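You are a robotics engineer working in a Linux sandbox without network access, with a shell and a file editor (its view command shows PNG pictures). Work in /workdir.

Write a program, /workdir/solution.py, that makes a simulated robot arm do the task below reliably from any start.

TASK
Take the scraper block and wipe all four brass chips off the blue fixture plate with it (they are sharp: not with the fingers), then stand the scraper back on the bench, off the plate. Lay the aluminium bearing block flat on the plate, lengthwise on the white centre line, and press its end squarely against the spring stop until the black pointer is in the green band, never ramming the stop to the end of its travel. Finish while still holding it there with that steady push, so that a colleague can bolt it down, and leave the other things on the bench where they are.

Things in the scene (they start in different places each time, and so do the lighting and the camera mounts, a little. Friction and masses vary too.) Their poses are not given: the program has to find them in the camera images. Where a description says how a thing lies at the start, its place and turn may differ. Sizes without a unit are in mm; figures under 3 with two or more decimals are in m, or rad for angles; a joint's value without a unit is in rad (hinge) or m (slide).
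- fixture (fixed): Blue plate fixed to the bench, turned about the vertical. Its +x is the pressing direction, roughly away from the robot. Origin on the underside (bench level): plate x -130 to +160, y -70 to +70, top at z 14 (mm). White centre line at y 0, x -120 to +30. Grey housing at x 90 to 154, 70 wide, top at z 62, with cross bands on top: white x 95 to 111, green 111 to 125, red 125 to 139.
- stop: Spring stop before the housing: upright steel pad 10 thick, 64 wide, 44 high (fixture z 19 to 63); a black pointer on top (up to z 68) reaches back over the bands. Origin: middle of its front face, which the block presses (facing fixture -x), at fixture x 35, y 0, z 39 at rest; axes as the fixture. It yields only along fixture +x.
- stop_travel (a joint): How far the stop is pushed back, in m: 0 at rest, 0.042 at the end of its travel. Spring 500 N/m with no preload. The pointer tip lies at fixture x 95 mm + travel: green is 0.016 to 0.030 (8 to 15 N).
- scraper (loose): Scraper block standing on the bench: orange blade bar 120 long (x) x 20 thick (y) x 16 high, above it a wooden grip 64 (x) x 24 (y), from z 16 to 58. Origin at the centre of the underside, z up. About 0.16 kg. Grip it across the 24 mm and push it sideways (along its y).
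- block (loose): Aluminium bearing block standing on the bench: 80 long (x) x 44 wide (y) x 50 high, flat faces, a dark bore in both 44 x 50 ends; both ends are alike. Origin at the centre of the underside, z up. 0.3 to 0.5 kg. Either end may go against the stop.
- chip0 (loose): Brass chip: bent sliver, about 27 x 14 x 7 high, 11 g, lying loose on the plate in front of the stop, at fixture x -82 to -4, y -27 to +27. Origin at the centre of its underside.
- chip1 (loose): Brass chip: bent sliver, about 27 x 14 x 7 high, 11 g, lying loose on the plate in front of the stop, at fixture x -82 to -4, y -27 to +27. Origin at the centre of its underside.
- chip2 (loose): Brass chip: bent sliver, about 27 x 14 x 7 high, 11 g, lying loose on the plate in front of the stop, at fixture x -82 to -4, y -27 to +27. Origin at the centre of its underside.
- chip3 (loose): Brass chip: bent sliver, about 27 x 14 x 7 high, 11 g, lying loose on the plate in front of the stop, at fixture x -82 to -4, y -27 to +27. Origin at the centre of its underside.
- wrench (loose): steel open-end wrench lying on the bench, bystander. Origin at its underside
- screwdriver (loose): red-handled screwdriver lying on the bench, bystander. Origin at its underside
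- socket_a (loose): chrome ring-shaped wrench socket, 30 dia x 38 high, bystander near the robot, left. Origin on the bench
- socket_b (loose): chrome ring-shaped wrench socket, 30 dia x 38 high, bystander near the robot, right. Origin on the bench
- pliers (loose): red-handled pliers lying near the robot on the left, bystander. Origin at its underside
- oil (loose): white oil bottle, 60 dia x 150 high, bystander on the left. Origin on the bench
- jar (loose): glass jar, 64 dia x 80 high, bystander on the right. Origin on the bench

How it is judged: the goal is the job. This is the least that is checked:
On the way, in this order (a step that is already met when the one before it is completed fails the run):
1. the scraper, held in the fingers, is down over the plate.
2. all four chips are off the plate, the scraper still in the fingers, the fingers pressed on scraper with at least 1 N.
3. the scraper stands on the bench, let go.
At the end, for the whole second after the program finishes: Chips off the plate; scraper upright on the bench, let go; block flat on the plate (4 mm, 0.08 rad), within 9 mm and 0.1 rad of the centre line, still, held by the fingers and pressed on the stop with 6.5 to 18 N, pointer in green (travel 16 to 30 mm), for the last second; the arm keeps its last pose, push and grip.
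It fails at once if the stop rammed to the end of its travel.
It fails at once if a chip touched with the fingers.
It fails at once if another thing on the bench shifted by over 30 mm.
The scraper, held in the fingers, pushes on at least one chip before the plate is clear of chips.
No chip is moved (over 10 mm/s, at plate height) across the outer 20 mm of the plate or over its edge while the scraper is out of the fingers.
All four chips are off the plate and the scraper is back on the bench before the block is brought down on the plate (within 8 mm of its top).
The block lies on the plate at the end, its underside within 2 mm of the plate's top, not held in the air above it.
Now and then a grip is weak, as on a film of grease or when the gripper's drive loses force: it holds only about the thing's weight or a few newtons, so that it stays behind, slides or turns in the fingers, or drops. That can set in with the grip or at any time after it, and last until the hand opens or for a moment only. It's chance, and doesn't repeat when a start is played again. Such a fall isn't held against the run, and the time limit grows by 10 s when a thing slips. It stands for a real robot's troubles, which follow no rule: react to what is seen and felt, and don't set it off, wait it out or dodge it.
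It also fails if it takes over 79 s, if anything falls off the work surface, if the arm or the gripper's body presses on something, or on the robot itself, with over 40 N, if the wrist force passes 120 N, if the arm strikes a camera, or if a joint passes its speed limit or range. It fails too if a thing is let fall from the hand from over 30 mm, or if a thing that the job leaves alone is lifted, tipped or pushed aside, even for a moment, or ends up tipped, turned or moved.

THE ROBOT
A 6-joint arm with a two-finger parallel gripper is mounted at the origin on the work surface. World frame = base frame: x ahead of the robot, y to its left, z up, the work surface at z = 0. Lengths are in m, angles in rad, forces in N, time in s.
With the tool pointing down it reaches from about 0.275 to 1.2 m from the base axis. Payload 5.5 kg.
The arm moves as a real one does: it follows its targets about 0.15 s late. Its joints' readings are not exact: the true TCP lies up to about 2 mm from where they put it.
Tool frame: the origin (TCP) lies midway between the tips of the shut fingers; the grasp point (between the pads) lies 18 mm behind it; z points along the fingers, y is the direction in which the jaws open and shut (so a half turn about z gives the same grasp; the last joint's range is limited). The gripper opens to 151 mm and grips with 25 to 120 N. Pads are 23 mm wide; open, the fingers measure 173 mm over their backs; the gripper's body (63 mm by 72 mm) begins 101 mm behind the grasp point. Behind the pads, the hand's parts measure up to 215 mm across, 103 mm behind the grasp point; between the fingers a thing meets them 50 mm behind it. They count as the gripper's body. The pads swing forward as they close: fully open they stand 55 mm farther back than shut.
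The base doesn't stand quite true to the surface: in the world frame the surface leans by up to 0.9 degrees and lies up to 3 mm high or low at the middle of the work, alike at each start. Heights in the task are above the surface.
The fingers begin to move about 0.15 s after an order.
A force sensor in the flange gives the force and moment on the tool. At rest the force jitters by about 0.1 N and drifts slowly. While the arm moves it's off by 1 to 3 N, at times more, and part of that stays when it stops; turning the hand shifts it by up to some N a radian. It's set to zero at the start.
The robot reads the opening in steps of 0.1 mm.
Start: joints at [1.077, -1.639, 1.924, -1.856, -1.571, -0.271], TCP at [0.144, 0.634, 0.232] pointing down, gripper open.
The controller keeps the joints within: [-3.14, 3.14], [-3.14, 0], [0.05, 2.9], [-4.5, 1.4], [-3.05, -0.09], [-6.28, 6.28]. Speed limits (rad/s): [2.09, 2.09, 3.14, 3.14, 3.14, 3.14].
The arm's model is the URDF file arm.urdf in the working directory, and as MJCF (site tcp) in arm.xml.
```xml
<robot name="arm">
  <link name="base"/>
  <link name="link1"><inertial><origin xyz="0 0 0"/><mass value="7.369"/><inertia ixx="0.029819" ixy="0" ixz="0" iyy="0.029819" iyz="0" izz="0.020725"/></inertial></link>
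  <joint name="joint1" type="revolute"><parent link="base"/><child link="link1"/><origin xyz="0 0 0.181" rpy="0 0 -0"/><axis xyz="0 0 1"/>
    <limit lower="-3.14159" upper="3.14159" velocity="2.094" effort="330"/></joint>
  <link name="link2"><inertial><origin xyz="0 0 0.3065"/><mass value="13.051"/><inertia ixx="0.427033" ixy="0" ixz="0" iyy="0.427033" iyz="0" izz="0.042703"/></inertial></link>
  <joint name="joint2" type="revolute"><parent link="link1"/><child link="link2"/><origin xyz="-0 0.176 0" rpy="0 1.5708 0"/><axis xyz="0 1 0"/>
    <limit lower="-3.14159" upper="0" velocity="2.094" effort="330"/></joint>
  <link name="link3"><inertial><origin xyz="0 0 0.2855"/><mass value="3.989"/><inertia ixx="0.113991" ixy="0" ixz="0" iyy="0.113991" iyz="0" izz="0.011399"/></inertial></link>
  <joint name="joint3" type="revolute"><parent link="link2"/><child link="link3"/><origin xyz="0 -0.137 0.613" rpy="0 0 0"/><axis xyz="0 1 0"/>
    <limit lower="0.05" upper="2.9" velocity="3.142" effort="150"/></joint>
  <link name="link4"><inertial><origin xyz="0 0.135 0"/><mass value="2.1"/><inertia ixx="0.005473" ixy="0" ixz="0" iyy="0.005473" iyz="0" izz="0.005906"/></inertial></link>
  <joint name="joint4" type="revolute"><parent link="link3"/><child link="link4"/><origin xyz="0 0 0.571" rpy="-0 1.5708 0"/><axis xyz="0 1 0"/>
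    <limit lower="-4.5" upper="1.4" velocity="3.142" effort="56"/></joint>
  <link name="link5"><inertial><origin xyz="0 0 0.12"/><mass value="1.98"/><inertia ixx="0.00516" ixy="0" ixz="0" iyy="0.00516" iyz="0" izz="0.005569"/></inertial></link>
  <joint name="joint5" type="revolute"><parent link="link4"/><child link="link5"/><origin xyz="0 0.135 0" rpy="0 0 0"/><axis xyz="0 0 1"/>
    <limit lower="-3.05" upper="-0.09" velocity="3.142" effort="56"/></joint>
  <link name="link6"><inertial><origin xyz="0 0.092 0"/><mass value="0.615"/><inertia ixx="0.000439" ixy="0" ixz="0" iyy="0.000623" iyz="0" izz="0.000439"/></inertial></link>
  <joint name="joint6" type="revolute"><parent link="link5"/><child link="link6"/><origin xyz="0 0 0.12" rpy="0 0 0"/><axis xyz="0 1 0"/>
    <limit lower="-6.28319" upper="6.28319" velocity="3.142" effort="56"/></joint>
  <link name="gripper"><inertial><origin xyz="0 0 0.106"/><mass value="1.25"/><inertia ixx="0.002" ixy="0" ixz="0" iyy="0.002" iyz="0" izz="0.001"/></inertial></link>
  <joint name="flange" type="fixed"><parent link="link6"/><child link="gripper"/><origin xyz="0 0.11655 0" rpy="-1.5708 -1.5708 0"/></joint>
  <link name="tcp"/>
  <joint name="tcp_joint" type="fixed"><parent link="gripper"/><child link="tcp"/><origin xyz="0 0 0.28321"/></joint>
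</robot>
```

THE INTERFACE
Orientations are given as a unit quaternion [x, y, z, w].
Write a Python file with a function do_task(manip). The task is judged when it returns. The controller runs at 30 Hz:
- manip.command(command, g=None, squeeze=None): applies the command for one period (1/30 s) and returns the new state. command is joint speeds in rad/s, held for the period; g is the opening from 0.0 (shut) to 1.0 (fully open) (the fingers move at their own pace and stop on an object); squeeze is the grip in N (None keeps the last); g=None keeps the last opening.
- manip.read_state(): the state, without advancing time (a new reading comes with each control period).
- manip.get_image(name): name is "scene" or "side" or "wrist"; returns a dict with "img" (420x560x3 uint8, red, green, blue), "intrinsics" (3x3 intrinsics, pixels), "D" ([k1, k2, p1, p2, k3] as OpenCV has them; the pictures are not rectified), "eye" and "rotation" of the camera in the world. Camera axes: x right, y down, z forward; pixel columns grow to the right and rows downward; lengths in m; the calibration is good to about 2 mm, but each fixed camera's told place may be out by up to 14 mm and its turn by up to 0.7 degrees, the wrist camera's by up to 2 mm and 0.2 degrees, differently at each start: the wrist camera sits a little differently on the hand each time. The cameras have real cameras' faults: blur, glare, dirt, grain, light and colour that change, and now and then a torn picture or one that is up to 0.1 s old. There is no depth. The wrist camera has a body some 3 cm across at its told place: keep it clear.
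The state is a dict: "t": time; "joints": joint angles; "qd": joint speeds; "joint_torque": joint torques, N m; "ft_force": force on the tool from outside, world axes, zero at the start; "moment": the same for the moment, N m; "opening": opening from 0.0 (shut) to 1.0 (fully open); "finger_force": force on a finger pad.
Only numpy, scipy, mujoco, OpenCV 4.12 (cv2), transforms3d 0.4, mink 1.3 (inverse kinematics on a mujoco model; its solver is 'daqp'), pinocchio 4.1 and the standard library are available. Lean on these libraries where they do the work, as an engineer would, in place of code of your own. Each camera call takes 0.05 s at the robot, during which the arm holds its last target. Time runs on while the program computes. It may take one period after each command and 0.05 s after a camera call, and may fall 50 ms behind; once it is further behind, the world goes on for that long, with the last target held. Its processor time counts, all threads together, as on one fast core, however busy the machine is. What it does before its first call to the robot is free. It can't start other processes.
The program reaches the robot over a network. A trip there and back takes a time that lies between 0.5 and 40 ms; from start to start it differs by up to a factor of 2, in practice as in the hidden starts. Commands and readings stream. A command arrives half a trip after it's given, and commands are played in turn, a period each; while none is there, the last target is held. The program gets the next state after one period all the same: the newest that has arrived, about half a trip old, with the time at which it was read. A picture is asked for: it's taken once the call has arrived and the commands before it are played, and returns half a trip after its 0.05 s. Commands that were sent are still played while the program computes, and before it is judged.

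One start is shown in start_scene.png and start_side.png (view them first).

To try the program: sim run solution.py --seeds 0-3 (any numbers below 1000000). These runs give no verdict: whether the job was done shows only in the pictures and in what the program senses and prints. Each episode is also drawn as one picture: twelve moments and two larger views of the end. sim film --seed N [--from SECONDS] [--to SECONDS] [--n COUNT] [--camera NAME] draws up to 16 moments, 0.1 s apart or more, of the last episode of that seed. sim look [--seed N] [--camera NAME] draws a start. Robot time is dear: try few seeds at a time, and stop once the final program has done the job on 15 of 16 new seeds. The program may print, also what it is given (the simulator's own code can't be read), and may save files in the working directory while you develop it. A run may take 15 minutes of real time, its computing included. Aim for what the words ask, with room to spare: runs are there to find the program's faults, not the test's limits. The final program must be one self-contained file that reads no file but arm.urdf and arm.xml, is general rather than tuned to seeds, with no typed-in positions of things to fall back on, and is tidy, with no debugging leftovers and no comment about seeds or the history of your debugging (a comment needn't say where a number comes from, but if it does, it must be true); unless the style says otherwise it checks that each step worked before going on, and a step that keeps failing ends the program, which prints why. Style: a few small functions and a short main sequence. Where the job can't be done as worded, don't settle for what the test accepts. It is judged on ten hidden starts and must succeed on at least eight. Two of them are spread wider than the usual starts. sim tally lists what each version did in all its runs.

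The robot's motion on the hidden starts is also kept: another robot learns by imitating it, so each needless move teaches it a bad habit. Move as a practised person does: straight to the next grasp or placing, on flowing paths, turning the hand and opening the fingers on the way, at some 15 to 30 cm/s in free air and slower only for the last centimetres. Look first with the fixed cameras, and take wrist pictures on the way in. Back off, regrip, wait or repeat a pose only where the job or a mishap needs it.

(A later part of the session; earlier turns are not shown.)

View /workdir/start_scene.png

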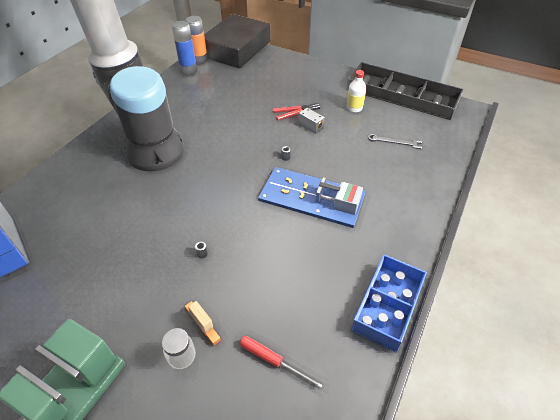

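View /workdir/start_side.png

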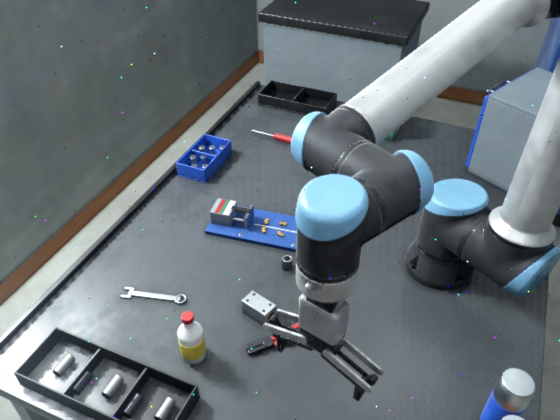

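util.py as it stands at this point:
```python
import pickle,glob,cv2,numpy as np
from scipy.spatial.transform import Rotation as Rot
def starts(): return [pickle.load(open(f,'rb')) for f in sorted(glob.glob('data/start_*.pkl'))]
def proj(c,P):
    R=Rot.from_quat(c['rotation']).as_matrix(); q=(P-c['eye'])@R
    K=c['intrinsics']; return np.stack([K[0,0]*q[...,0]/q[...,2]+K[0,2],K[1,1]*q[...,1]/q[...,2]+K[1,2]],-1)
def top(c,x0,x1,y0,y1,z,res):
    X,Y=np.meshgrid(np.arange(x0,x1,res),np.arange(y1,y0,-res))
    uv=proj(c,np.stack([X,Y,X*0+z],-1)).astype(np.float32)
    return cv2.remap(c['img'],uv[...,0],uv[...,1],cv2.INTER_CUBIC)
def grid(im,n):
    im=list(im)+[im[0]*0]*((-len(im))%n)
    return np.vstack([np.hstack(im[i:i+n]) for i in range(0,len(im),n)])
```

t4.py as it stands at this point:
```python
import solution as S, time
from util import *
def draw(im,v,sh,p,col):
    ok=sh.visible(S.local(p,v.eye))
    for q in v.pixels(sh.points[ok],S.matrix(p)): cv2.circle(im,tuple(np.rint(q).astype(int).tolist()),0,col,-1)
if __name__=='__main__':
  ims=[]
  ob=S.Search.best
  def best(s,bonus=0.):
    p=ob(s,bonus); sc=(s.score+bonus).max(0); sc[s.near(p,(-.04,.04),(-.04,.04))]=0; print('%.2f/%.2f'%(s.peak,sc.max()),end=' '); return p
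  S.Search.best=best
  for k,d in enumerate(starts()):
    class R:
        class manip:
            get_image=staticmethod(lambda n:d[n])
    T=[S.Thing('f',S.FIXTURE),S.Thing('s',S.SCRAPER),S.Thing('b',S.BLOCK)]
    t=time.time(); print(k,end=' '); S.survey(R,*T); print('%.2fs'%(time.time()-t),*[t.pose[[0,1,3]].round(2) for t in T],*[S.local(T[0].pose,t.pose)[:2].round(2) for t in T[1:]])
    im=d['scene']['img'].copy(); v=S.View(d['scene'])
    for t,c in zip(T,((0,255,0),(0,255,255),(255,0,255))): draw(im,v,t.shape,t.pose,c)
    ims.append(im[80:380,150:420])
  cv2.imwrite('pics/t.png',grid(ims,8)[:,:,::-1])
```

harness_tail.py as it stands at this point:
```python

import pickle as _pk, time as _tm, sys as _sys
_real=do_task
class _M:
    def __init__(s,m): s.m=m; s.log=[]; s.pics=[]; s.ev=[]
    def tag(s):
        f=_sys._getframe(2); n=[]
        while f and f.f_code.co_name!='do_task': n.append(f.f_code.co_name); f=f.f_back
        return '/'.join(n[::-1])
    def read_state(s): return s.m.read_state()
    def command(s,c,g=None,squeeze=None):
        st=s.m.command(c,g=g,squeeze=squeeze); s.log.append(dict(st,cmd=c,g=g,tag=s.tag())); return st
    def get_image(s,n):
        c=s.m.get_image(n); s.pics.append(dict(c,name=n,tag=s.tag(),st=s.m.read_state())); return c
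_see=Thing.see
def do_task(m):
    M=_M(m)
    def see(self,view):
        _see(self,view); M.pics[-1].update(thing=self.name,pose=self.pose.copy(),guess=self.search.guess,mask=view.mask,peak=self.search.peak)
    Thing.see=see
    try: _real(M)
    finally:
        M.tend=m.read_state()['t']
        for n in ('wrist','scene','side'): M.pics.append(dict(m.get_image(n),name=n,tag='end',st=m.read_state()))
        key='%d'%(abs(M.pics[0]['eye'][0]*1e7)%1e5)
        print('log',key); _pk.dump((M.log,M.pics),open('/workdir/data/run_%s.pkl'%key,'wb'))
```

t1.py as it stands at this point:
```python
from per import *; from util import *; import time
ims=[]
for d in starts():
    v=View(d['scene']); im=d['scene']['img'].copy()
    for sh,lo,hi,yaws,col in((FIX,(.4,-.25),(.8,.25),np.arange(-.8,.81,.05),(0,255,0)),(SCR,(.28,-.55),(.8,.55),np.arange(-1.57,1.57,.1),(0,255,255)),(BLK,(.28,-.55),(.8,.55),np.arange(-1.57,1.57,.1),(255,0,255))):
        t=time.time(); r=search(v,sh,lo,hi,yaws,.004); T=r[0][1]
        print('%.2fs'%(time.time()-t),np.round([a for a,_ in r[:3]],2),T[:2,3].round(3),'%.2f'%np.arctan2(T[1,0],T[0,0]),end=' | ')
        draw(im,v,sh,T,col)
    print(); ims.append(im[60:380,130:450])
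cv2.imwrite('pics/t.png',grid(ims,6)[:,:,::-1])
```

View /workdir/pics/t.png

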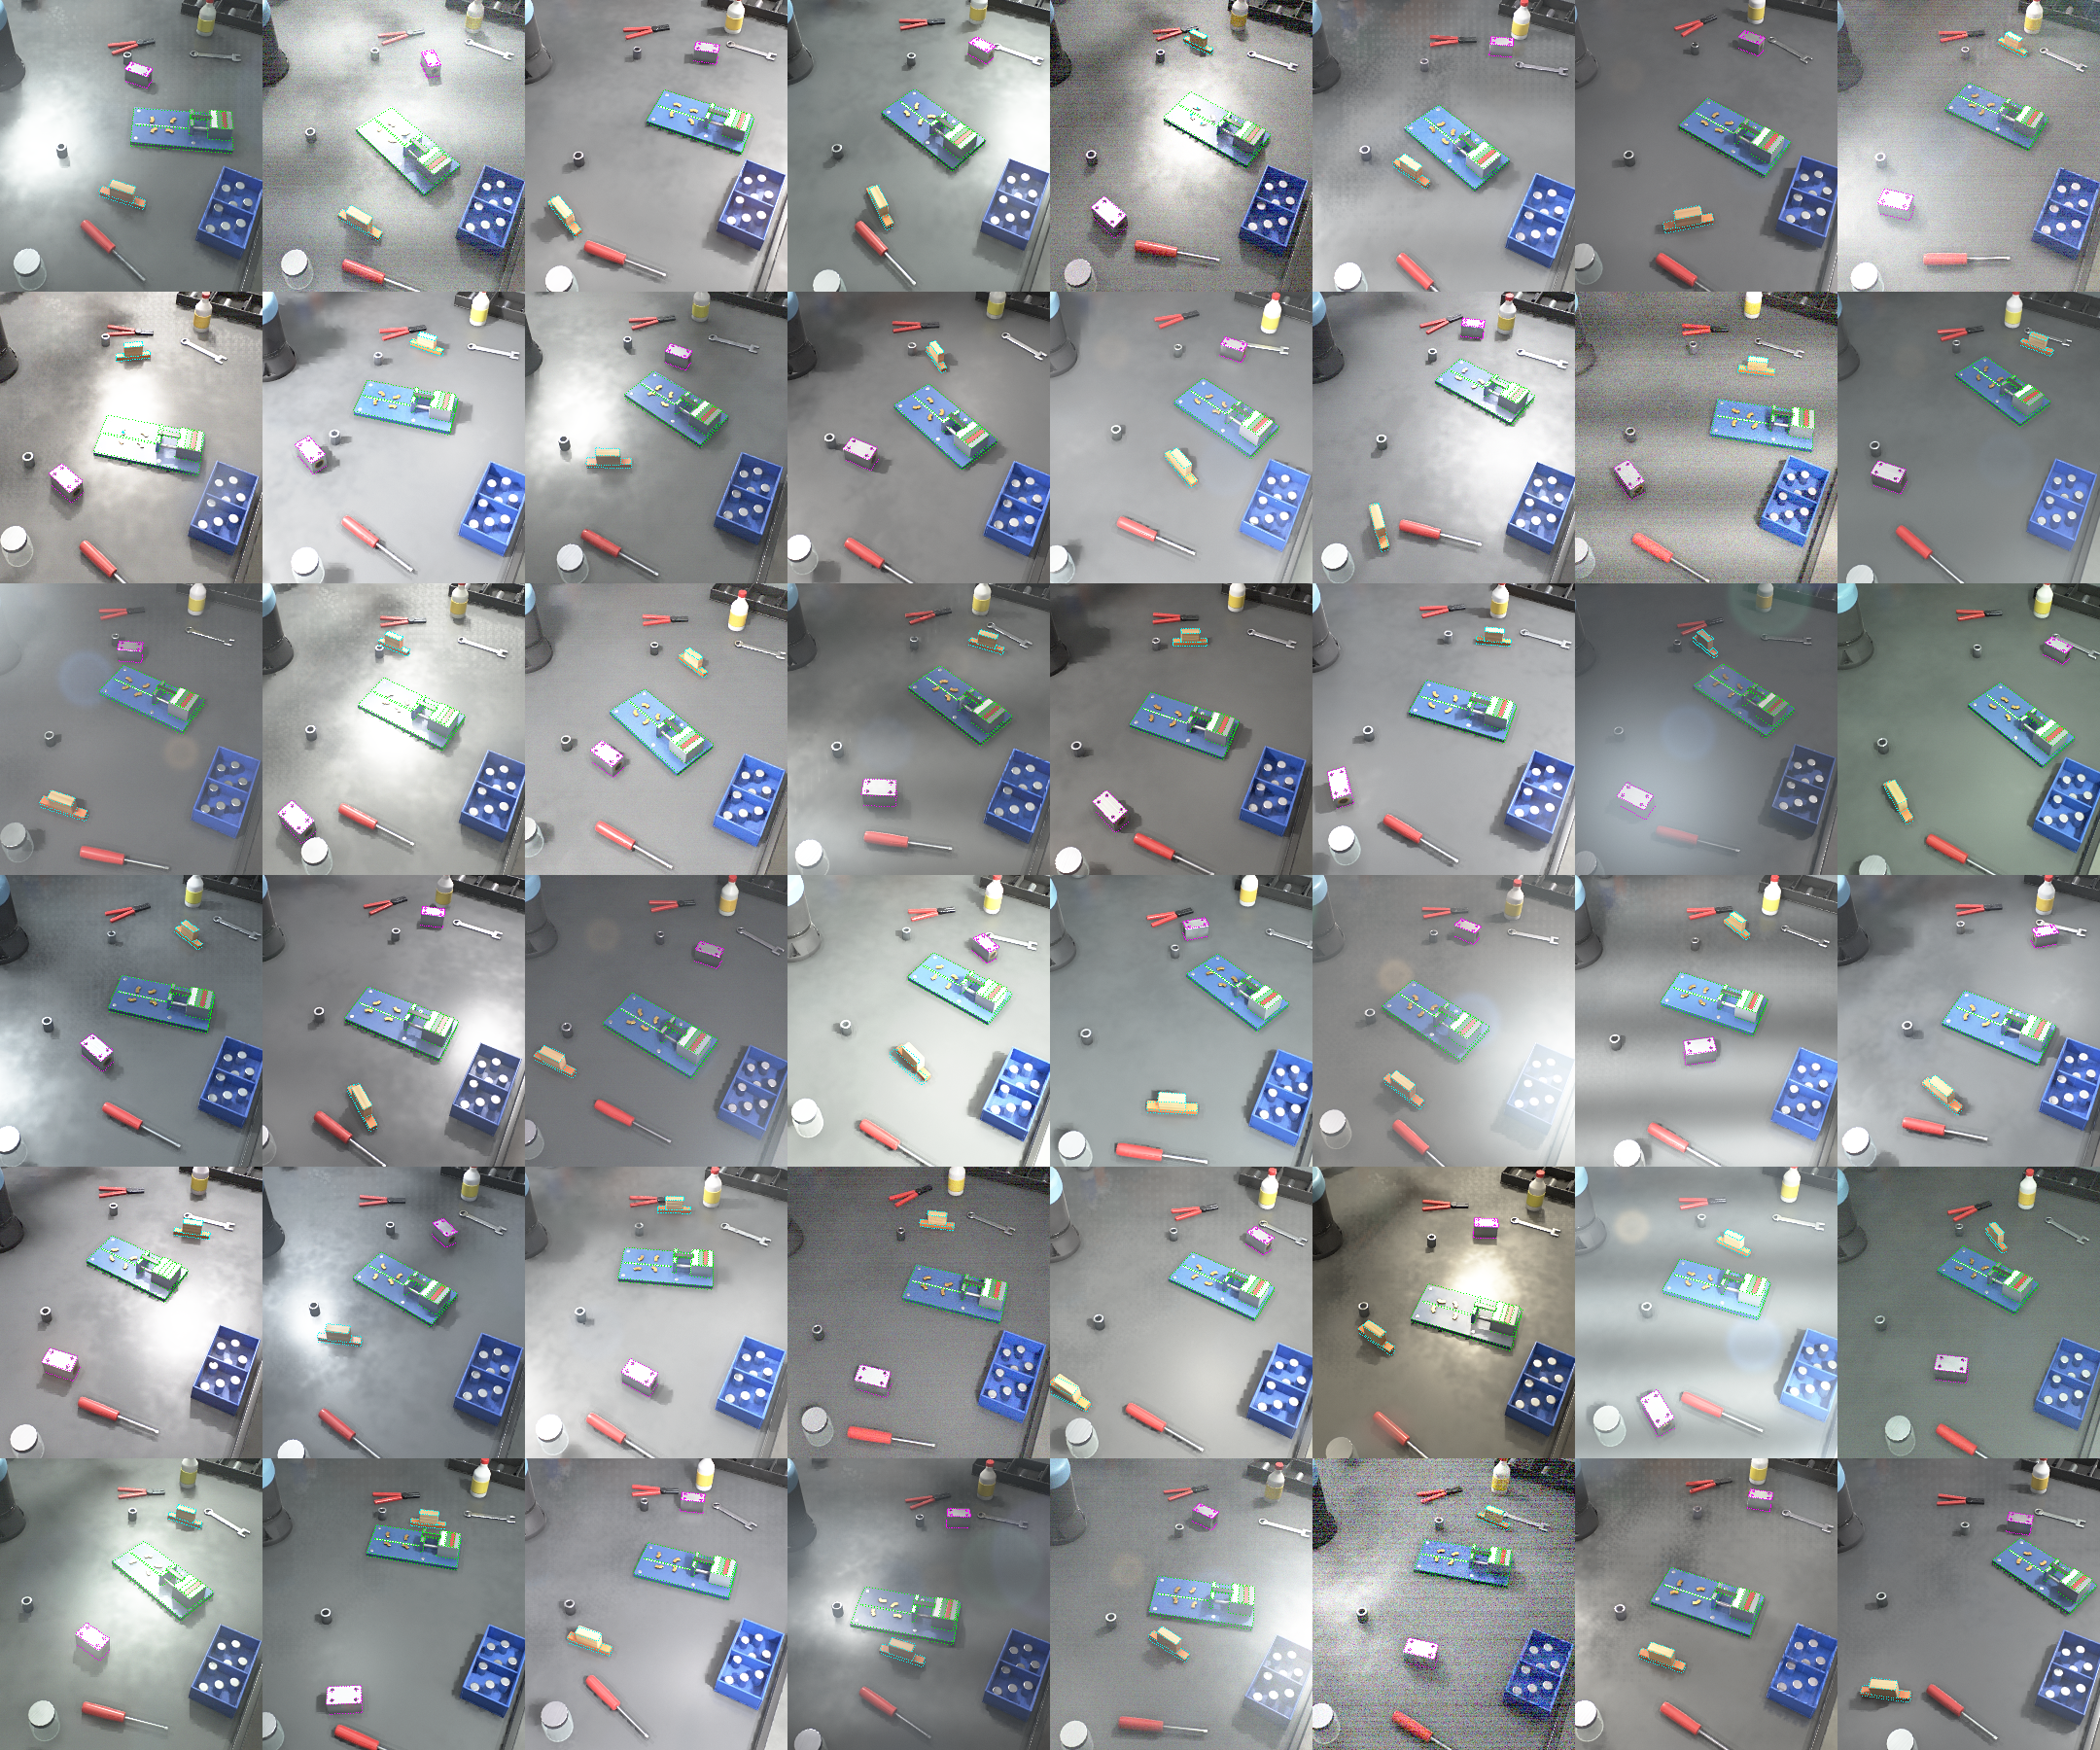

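```bash
cd /workdir; cat > dev.sh <<'E'
cat solution.py harness_tail.py ${2:-/dev/null} > dev.py; sim run dev.py --seeds $1
E
cat > show.py <<'E'
import sys,solution as S
from util import *; from t4 import draw
SH=dict(fixture=S.FIXTURE,scraper=S.SCRAPER,block=S.BLOCK)
log,pics=pickle.load(open('data/run_%s.pkl'%sys.argv[1],'rb'))
ims=[]
for p in pics[3:]:
    im=p['img'].copy(); v=S.View(p)
    if 'thing' in p:
        ok=SH[p['thing']].visible(S.local(p['pose'],v.eye))
        for q in v.pixels(SH[p['thing']].points[ok],S.matrix(p['pose'])): cv2.circle(im,tuple(np.rint(q).astype(int).tolist()),1,(255,0,0),-1)
        cv2.drawContours(im,cv2.findContours(p['mask'],cv2.RETR_LIST,cv2.CHAIN_APPROX_SIMPLE)[0],-1,(0,255,0),1)
        print('%.2f'%p['st']['t'],p['thing'],p['pose'].round(4),'%.2f'%p['peak'])
    cv2.putText(im,'%.1f %s'%(p['st']['t'],p['tag']),(5,20),0,.7,(255,0,255),2); ims.append(cv2.resize(im,None,fx=.7,fy=.7,interpolation=cv2.INTER_AREA))
cv2.imwrite('pics/t.png',grid(ims,5)[:,:,::-1])
E
sh dev.sh 2-3
```

```text
seed 2: ran (25.92 s, 0.38 s of it while the program computed)
  peaks (forces smoothed over 0.04 s; joint_speed as a share of its limit): {'wrist_N': 23.99, 'joint_speed': 0.33}
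  printed:
    land scraper 0.3
    back scraper 0.4
    land block 0.3
    fixture [ 0.545 -0.009  0.    -0.34 ] [ 0.5474 -0.0238  0.     -0.31  ] 4.87
    scraper [ 0.554 -0.312  0.    -0.671] [ 0.5537 -0.324   0.     -0.6108] 2.91
    block [ 0.574  0.344  0.    -0.271] [ 0.5768  0.3407  0.     -0.3008] 1.8
    log 36731
seed 3: stopped at 9.11 s: the force at the wrist passed 120 N (9.11 s, 0.34 s of it while the program computed)
  peaks (forces smoothed over 0.04 s; joint_speed as a share of its limit): {'wrist_N': 122.37, 'joint_speed': 0.33}
  printed:
    land scraper 24.3
    stopped: the scraper has moved in the fingers
    fixture [0.62  0.033 0.    0.06 ] [0.6196 0.039  0.     0.08  ] 0.54
    scraper [ 0.458 -0.411  0.    -0.371] [ 0.4558 -0.4101  0.     -0.3708] 4.2
    block [0.539 0.312 0.    0.229] [0.539  0.312  0.     0.2292] 0.0
seed 2 drawn, picture: /workdir/pics/film_55_2.png
seed 3 drawn, picture: /workdir/pics/film_55_3.png
2 run
```

View /workdir/pics/film_55_2.png

```bash
cd /workdir; ls data/run*; python show.py 36731; sim film --seed 3 --from 6 --to 9.1 --n 12
```

View /workdir/pics/t.png

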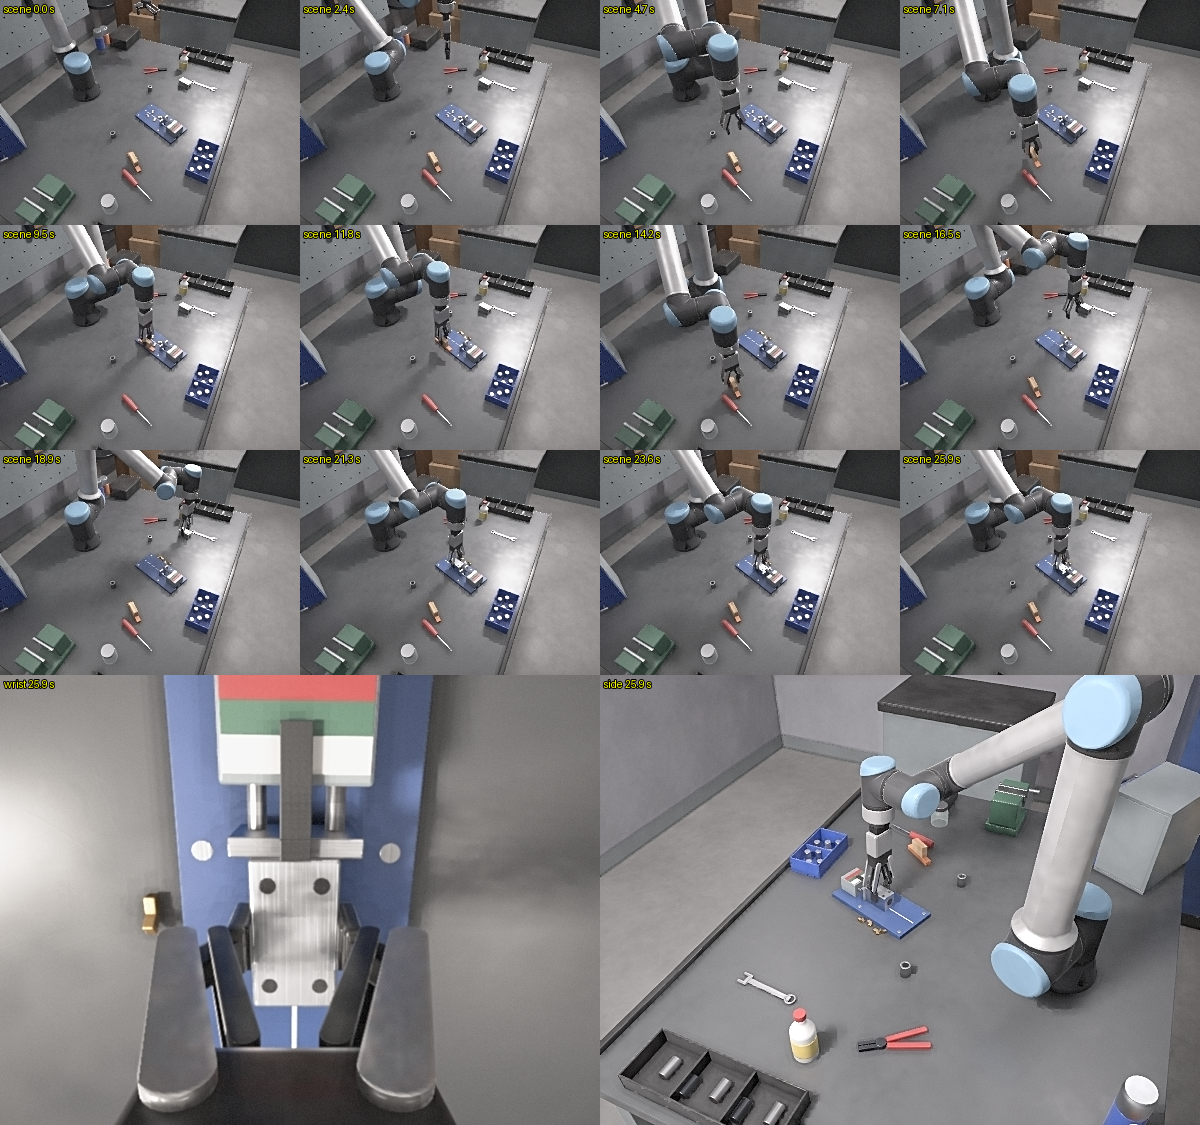

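```text
data/run_36731.pkl
2.85 fixture [ 0.5484 -0.028   0.     -0.34  ] 0.33
3.61 fixture [ 0.5473 -0.0276  0.     -0.34  ] 0.67
3.87 fixture [ 0.5477 -0.0265  0.     -0.33  ] 1.09
4.12 fixture [ 0.5477 -0.0265  0.     -0.34  ] 1.38
4.38 scraper [ 0.5539 -0.3257  0.     -0.6408] 0.54
4.64 scraper [ 0.5537 -0.324   0.     -0.6108] 1.25
4.91 scraper [ 0.5537 -0.324   0.     -0.6108] 2.12
5.17 scraper [ 0.5537 -0.324   0.     -0.6108] 2.91
7.84 fixture [ 0.5481 -0.0254  0.     -0.33  ] 1.52
8.10 fixture [ 0.547 -0.025  0.    -0.33 ] 1.69
14.94 fixture [ 0.547 -0.025  0.    -0.33 ] 1.83
15.20 fixture [ 0.547 -0.025  0.    -0.33 ] 2.09
15.47 fixture [ 0.5474 -0.0238  0.     -0.31  ] 2.51
15.73 fixture [ 0.5474 -0.0238  0.     -0.31  ] 2.99
16.00 fixture [ 0.5474 -0.0238  0.     -0.31  ] 3.41
16.27 fixture [ 0.5474 -0.0238  0.     -0.31  ] 3.81
16.52 fixture [ 0.5474 -0.0238  0.     -0.31  ] 4.14
16.78 block [ 0.5768  0.3407  0.     -0.3008] 0.21
17.04 block [ 0.5765  0.3396  0.     -0.2708] 0.53
17.30 block [ 0.5757  0.3411  0.     -0.3008] 1.08
17.56 block [ 0.5768  0.3407  0.     -0.3008] 1.80
20.23 fixture [ 0.5474 -0.0238  0.     -0.31  ] 4.39
20.49 fixture [ 0.5474 -0.0238  0.     -0.31  ] 4.64
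20.76 fixture [ 0.5474 -0.0238  0.     -0.31  ] 4.87
picture: /workdir/pics/part_0_3.png
```

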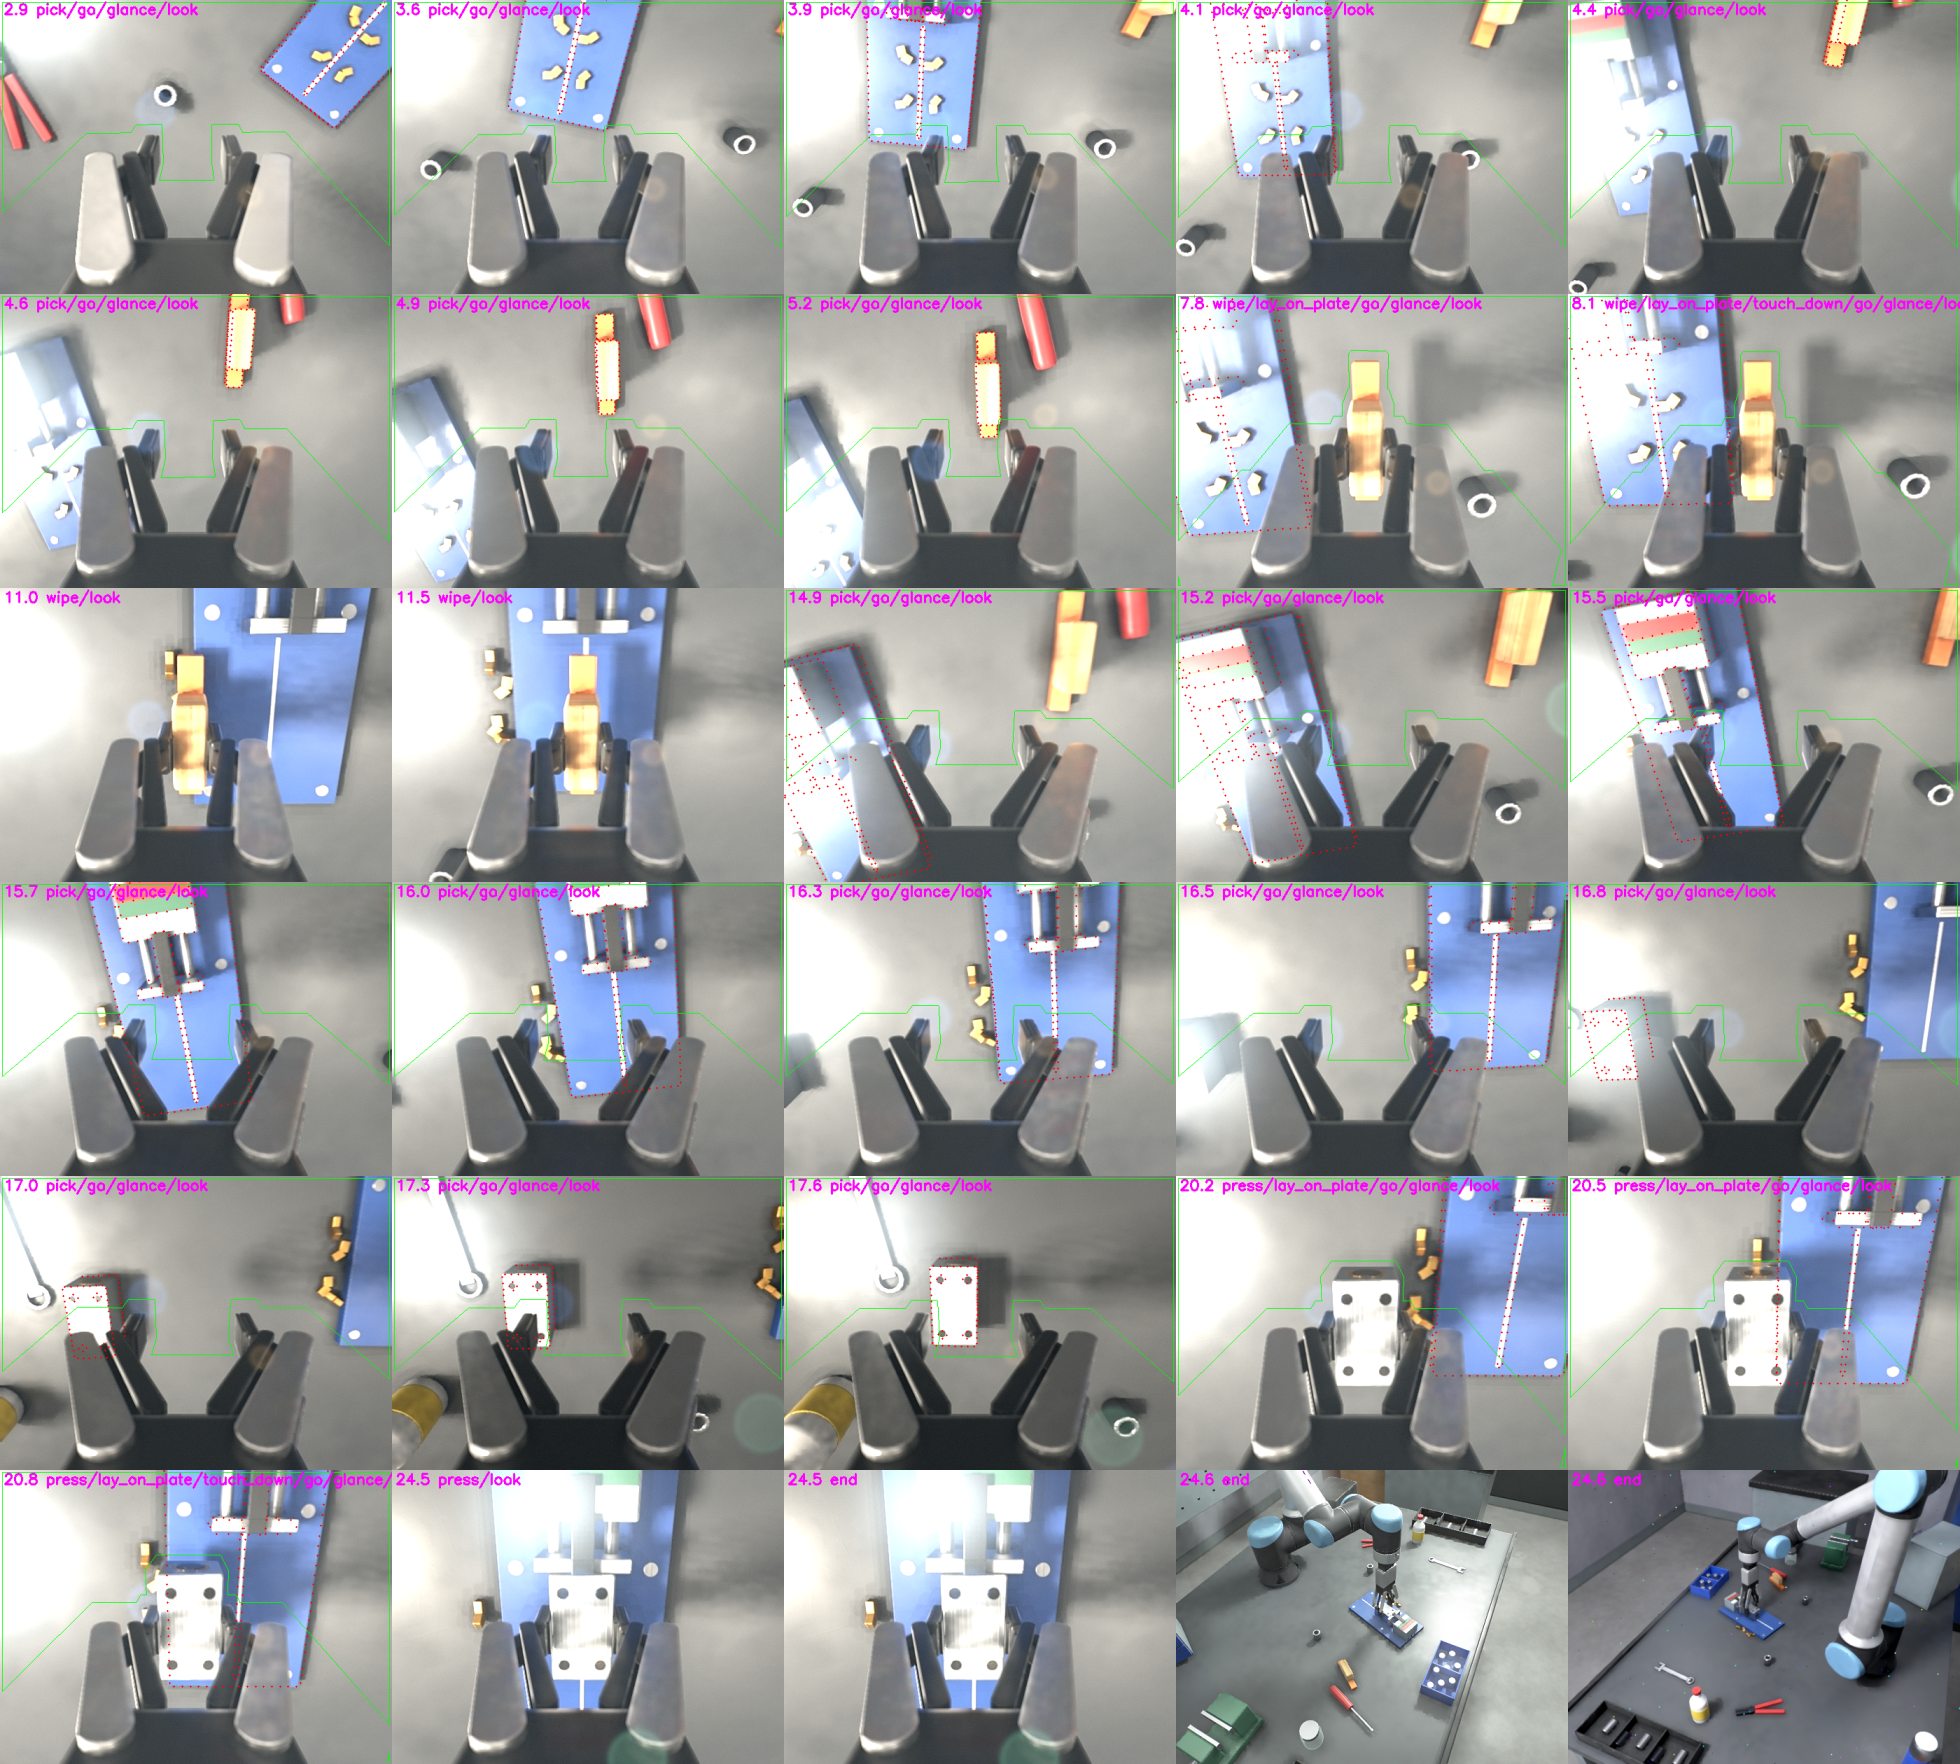

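View /workdir/pics/part_0_3.png

```bash
cd /workdir; sim film --seed 3 --from 6 --to 9.1 --n 12 --camera wrist
```

View /workdir/pics/part_1_3.png

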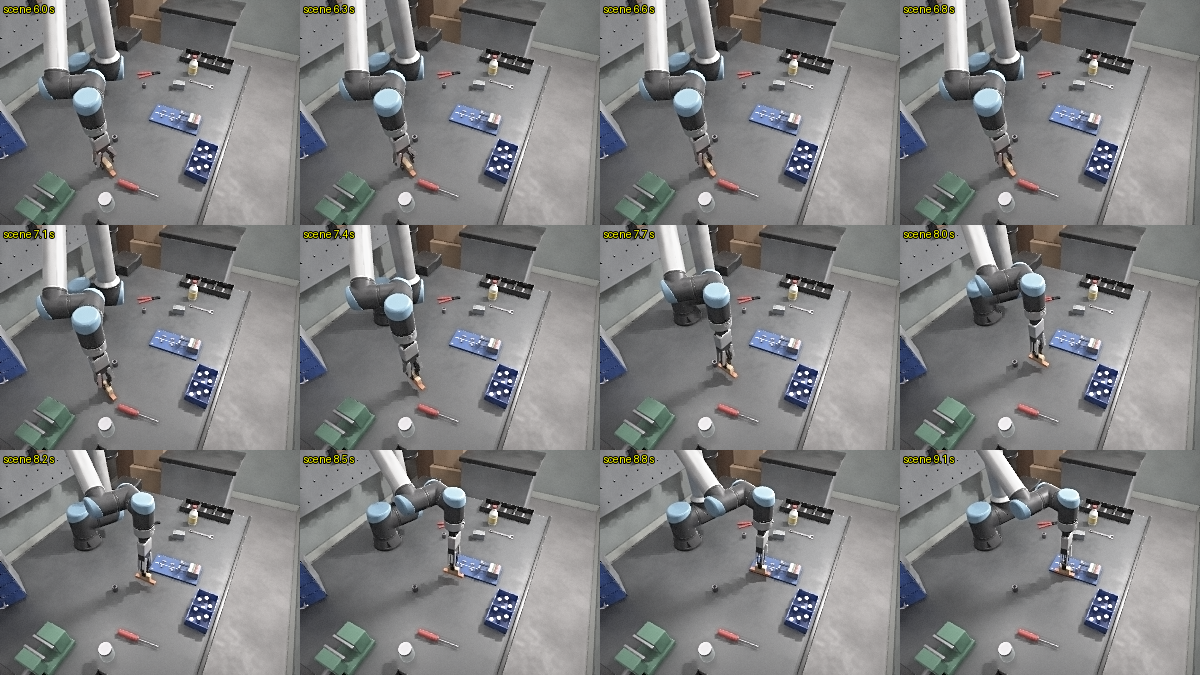

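```text
picture: /workdir/pics/part_1_3.png
```

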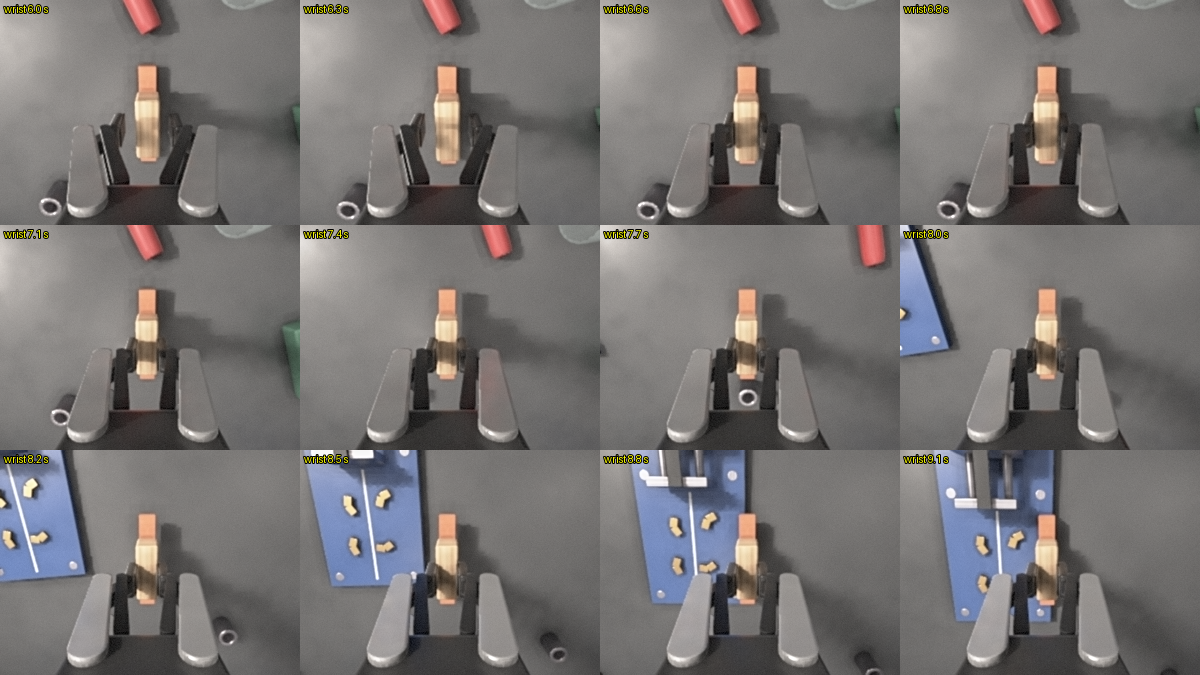

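```bash
cd /workdir; cat > plog.py <<'E'
import sys,solution as S,mujoco
from util import *
np.set_printoptions(precision=1,suppress=True,linewidth=200)
log,pics=pickle.load(open('data/run_%s.pkl'%sys.argv[1],'rb'))
m=mujoco.MjModel.from_xml_path('arm.xml');d=mujoco.MjData(m)
F=[p['pose'] for p in pics if p.get('thing')=='fixture'][-1]
t0,t1,n=map(float,sys.argv[2:5])
for l in [l for l in log if t0<=l['t']<=t1][::int(n)]:
    d.qpos[:]=l['joints'];mujoco.mj_kinematics(m,d); p=(np.linalg.inv(S.BENCH)@np.r_[d.site_xpos[0],1])[:3]
    print('%.2f'%l['t'],S.local(F,p)*1000,S.matrix(F)[:3,:3].T@l['ft_force'],'%.1f %.1f'%(l['opening']*151,l['finger_force']),l['tag'])
E
python plog.py 36731 20.6 25 2; python plog.py 36731 8.2 11 3
```

```text
20.62 [-30.2  59.2  72.6] [-3.1  0.1 -3.7] 42.5 53.5 press/lay_on_plate/touch_down/go/tick
20.69 [-27.8  48.5  71.6] [-1.1  0.4 -4.6] 42.5 53.5 press/lay_on_plate/touch_down/go/tick
20.82 [-23.4  28.2  69.1] [-3.2 -2.1 -2.3] 42.5 53.5 press/lay_on_plate/touch_down/go/tick
20.89 [-21.7  20.8  67.7] [-1.8 -1.9 -2.5] 42.5 53.5 press/lay_on_plate/touch_down/go/tick
20.96 [-19.9  13.4  64.9] [-0.4 -2.6 -2.1] 42.5 53.5 press/lay_on_plate/touch_down/go/tick
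21.02 [-18.6   7.3  60.6] [-1.6 -0.4 -1.7] 42.5 53.5 press/lay_on_plate/touch_down/go/tick
21.09 [-17.8   3.5  55.3] [-1.3 -1.7 -3. ] 42.5 53.5 press/lay_on_plate/touch_down/go/tick
21.16 [-17.5   1.5  50.2] [-2.3 -2.7 -4. ] 42.5 53.5 press/lay_on_plate/touch_down/go/tick
21.23 [-17.5   0.7  46. ] [-3.6 -1.7 -3. ] 42.5 53.5 press/lay_on_plate/touch_down/go/tick
21.29 [-17.4   0.3  42.5] [-1.9 -1.  -3.4] 42.5 53.5 press/lay_on_plate/touch_down/go/tick
21.36 [-17.4   0.1  39.9] [-2.1 -1.5 -3. ] 42.5 53.5 press/lay_on_plate/touch_down/go/tick
21.43 [-17.4   0.1  38.1] [-1.6 -1.2 -3.3] 42.5 53.5 press/lay_on_plate/touch_down/go/tick
21.49 [-17.4   0.   36.8] [-1.4 -1.9 -3.2] 42.5 53.5 press/lay_on_plate/touch_down/go/tick
21.56 [-17.4   0.   35.8] [-1.9 -1.7 -3. ] 42.5 53.5 press/lay_on_plate/touch_down/go/tick
21.62 [-17.3   0.   35.2] [-1.8 -1.6 -2.8] 42.5 53.5 press/lay_on_plate/touch_down/go/tick
21.69 [-17.3   0.   34.6] [-1.8 -1.8 -2.3] 42.5 53.5 press/lay_on_plate/touch_down/go/tick
21.76 [-17.    0.   34.3] [-3.7 -1.6  8. ] 42.5 54.8 press/go/tick
21.82 [-16.7  -0.   34.3] [-1.9 -1.8  4.9] 42.5 54.5 press/go/tick
21.89 [-16.9  -0.   34.3] [-0.5 -1.9  1.3] 42.5 54.0 press/go/tick
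21.96 [-16.9   0.   34.3] [-2.8 -2.2  2.8] 42.5 54.0 press/go/tick
22.02 [-16.5   0.   34.3] [-2.7 -2.6  2.6] 42.5 54.0 press/go/tick
22.09 [-15.6   0.   34.3] [-2.1 -2.1  2. ] 42.5 54.0 press/go/tick
22.16 [-14.3   0.   34.3] [-3.6 -2.   2.2] 42.5 54.0 press/go/tick
22.23 [-12.6   0.   34.3] [-2.7 -1.2  1.7] 42.5 54.0 press/go/tick
22.29 [-10.8   0.   34.3] [-3.1 -1.4  1.9] 42.5 54.0 press/go/tick
22.36 [-8.8  0.  34.3] [-2.8 -1.6  1.5] 42.5 54.0 press/go/tick
22.43 [-6.9  0.  34.3] [-2.9 -2.7  1.2] 42.5 54.0 press/go/tick
22.49 [-4.9  0.  34.3] [-4.6 -2.3  2.5] 42.5 54.0 press/go/tick
22.56 [-2.9  0.  34.3] [-4.7 -2.7  3.4] 42.5 54.2 press/go/tick
22.62 [-1.  -0.  34.3] [-6.2 -3.   5.4] 42.5 54.4 press/go/tick
22.69 [ 0.9 -0.  34.3] [-7.4 -2.4  6.5] 42.5 54.5 press/go/tick
22.76 [ 2.9 -0.  34.3] [-9.1 -3.4  8.7] 42.5 54.7 press/go/tick
22.82 [ 4.8 -0.  34.3] [-9.8 -2.3  9.7] 42.5 54.9 press/go/tick
22.89 [ 6.8 -0.  34.3] [-11.6  -3.3  11.3] 42.5 55.0 press/go/tick
22.96 [ 8.7 -0.1 34.3] [-13.5  -2.7  12. ] 42.5 55.2 press/settle/tick
23.02 [10.6 -0.1 34.3] [-14.1  -3.3  14.5] 42.5 55.4 press/settle/tick
23.09 [12.5 -0.1 34.3] [-15.1  -3.2  15.4] 42.5 55.5 press/settle/tick
23.16 [14.1 -0.1 34.3] [-15.8  -4.   16.9] 42.5 55.6 press/settle/tick
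23.23 [15.4 -0.1 34.3] [-16.3  -3.7  17.2] 42.5 55.7 press/settle/tick
23.29 [16.2 -0.1 34.3] [-17.4  -3.8  18.1] 42.5 55.8 press/settle/tick
23.36 [16.6 -0.1 34.3] [-17.6  -3.3  17.9] 42.5 55.8 press/settle/tick
23.43 [16.8 -0.1 34.3] [-17.9  -4.   18.1] 42.5 55.8 press/settle/tick
23.49 [16.9 -0.1 34.3] [-17.9  -4.2  18.4] 42.5 55.8 press/settle/tick
23.56 [17.  -0.1 34.3] [-17.8  -4.3  18.3] 42.5 55.8 press/settle/tick
23.62 [17.  -0.1 34.3] [-18.   -4.   18.2] 42.5 55.8 press/settle/tick
23.69 [17.  -0.1 34.3] [-18.3  -4.2  18.4] 42.5 55.9 press/settle/tick
23.76 [17.  -0.1 34.3] [-18.4  -4.   18.5] 42.5 55.9 press/settle/tick
23.82 [17.  -0.1 34.3] [-18.3  -4.1  18.3] 42.5 55.9 press/settle/tick
23.89 [17.  -0.1 34.3] [-18.2  -4.2  18.5] 42.5 55.9 press/settle/tick
23.96 [17.  -0.1 34.3] [-18.   -4.   18.5] 42.5 55.9 press/wait/tick
24.02 [17.  -0.1 34.3] [-18.6  -4.2  18.4] 42.5 55.9 press/wait/tick
24.09 [17.  -0.1 34.3] [-18.4  -3.9  18.5] 42.5 55.9 press/wait/tick
24.16 [17.  -0.1 34.3] [-18.3  -4.   18.7] 42.5 55.9 press/wait/tick
24.23 [17.  -0.1 34.3] [-18.2  -4.2  18.5] 42.5 55.9 press/wait/tick
24.29 [17.  -0.1 34.3] [-18.3  -3.9  18.6] 42.5 55.9 press/wait/tick
24.36 [17.  -0.1 34.3] [-18.1  -3.9  18.6] 42.5 55.9 press/wait/tick
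8.20 [-39.6 -81.6  75.9] [-1.9 -1.8 -0.7] 22.3 50.2 wipe/lay_on_plate/touch_down/go/tick
8.30 [-40.  -71.9  70.2] [-2.4 -0.1 -1. ] 22.3 50.2 wipe/lay_on_plate/touch_down/go/tick
8.40 [-40.2 -65.8  61.9] [-1.2 -0.5 -1.6] 22.3 50.2 wipe/lay_on_plate/touch_down/go/tick
8.50 [-40.6 -63.3  54.2] [-1.  -2.3 -2.3] 22.3 50.2 wipe/lay_on_plate/touch_down/go/tick
8.60 [-41.  -62.6  48.7] [-1.3 -1.8 -2.5] 22.3 50.2 wipe/lay_on_plate/touch_down/go/tick
8.70 [-41.3 -62.4  45.1] [-1.7 -1.9 -1.9] 22.3 50.2 wipe/lay_on_plate/touch_down/go/tick
8.80 [-41.4 -62.4  42.9] [-1.1 -2.2 -1.7] 22.3 50.2 wipe/lay_on_plate/touch_down/go/tick
8.90 [-41.4 -62.4  41.6] [-1.  -1.4 -1.6] 22.3 50.2 wipe/lay_on_plate/touch_down/go/tick
9.00 [-41.4 -62.4  40.7] [-1.4 -1.5 -1.6] 22.3 50.2 wipe/lay_on_plate/touch_down/go/tick
9.10 [-41.  -62.4  40.2] [-5.5 -0.7 13.6] 22.3 52.4 wipe/go/tick
9.20 [-40.8 -62.5  40.3] [-0.7 -2.   1.9] 22.3 50.8 wipe/go/tick
9.30 [-41.1 -62.   40.4] [-1.4 -2.7 -0.4] 22.3 50.5 wipe/go/tick
9.40 [-41.3 -59.5  40.4] [-2.1 -2.3 -1.3] 22.3 50.2 wipe/go/tick
9.50 [-41.2 -53.4  40.7] [-1.7 -3.4 -2.1] 22.3 50.2 wipe/go/tick
9.60 [-41.  -44.   40.8] [-1.1 -3.  -2.2] 22.3 50.2 wipe/go/tick
9.70 [-40.7 -33.   40.8] [-0.8 -2.5 -1.3] 22.3 50.2 wipe/go/tick
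9.80 [-40.5 -21.4  40.9] [-1.8 -2.7 -2.1] 22.3 50.2 wipe/go/tick
9.90 [-40.3  -9.7  40.9] [-1.7 -2.9 -2.4] 22.3 50.2 wipe/go/tick
10.00 [-40.    2.1  40.9] [-2.8 -2.  -0.4] 22.3 50.2 wipe/go/tick
10.10 [-39.8  13.8  40.9] [-0.8 -2.4 -2.3] 22.3 50.2 wipe/go/tick
10.20 [-39.6  25.6  40.9] [-2.1 -2.8 -1.5] 22.3 50.2 wipe/go/tick
10.30 [-39.4  36.7  40.9] [-0.8 -1.9 -2.3] 22.3 50.2 wipe/go/tick
10.40 [-39.2  46.5  40.9] [-2.6 -1.9 -1.6] 22.3 50.3 wipe/go/tick
10.50 [-39.   54.8  40.9] [-2.5 -2.  -1.6] 22.3 50.5 wipe/wait/tick
10.60 [-38.9  62.2  40.8] [-1.9 -1.9 -1.8] 22.3 50.8 wipe/wait/tick
10.70 [-38.8  68.7  40.9] [-1.2  0.2 -1.7] 22.3 50.8 wipe/go/tick
10.80 [-38.8  73.4  41.5] [-1.8 -1.6 -1.7] 22.3 50.8 wipe/go/tick
10.90 [-38.9  74.9  45.2] [-1.4 -1.4 -2.2] 22.3 50.8 wipe/go/tick
```

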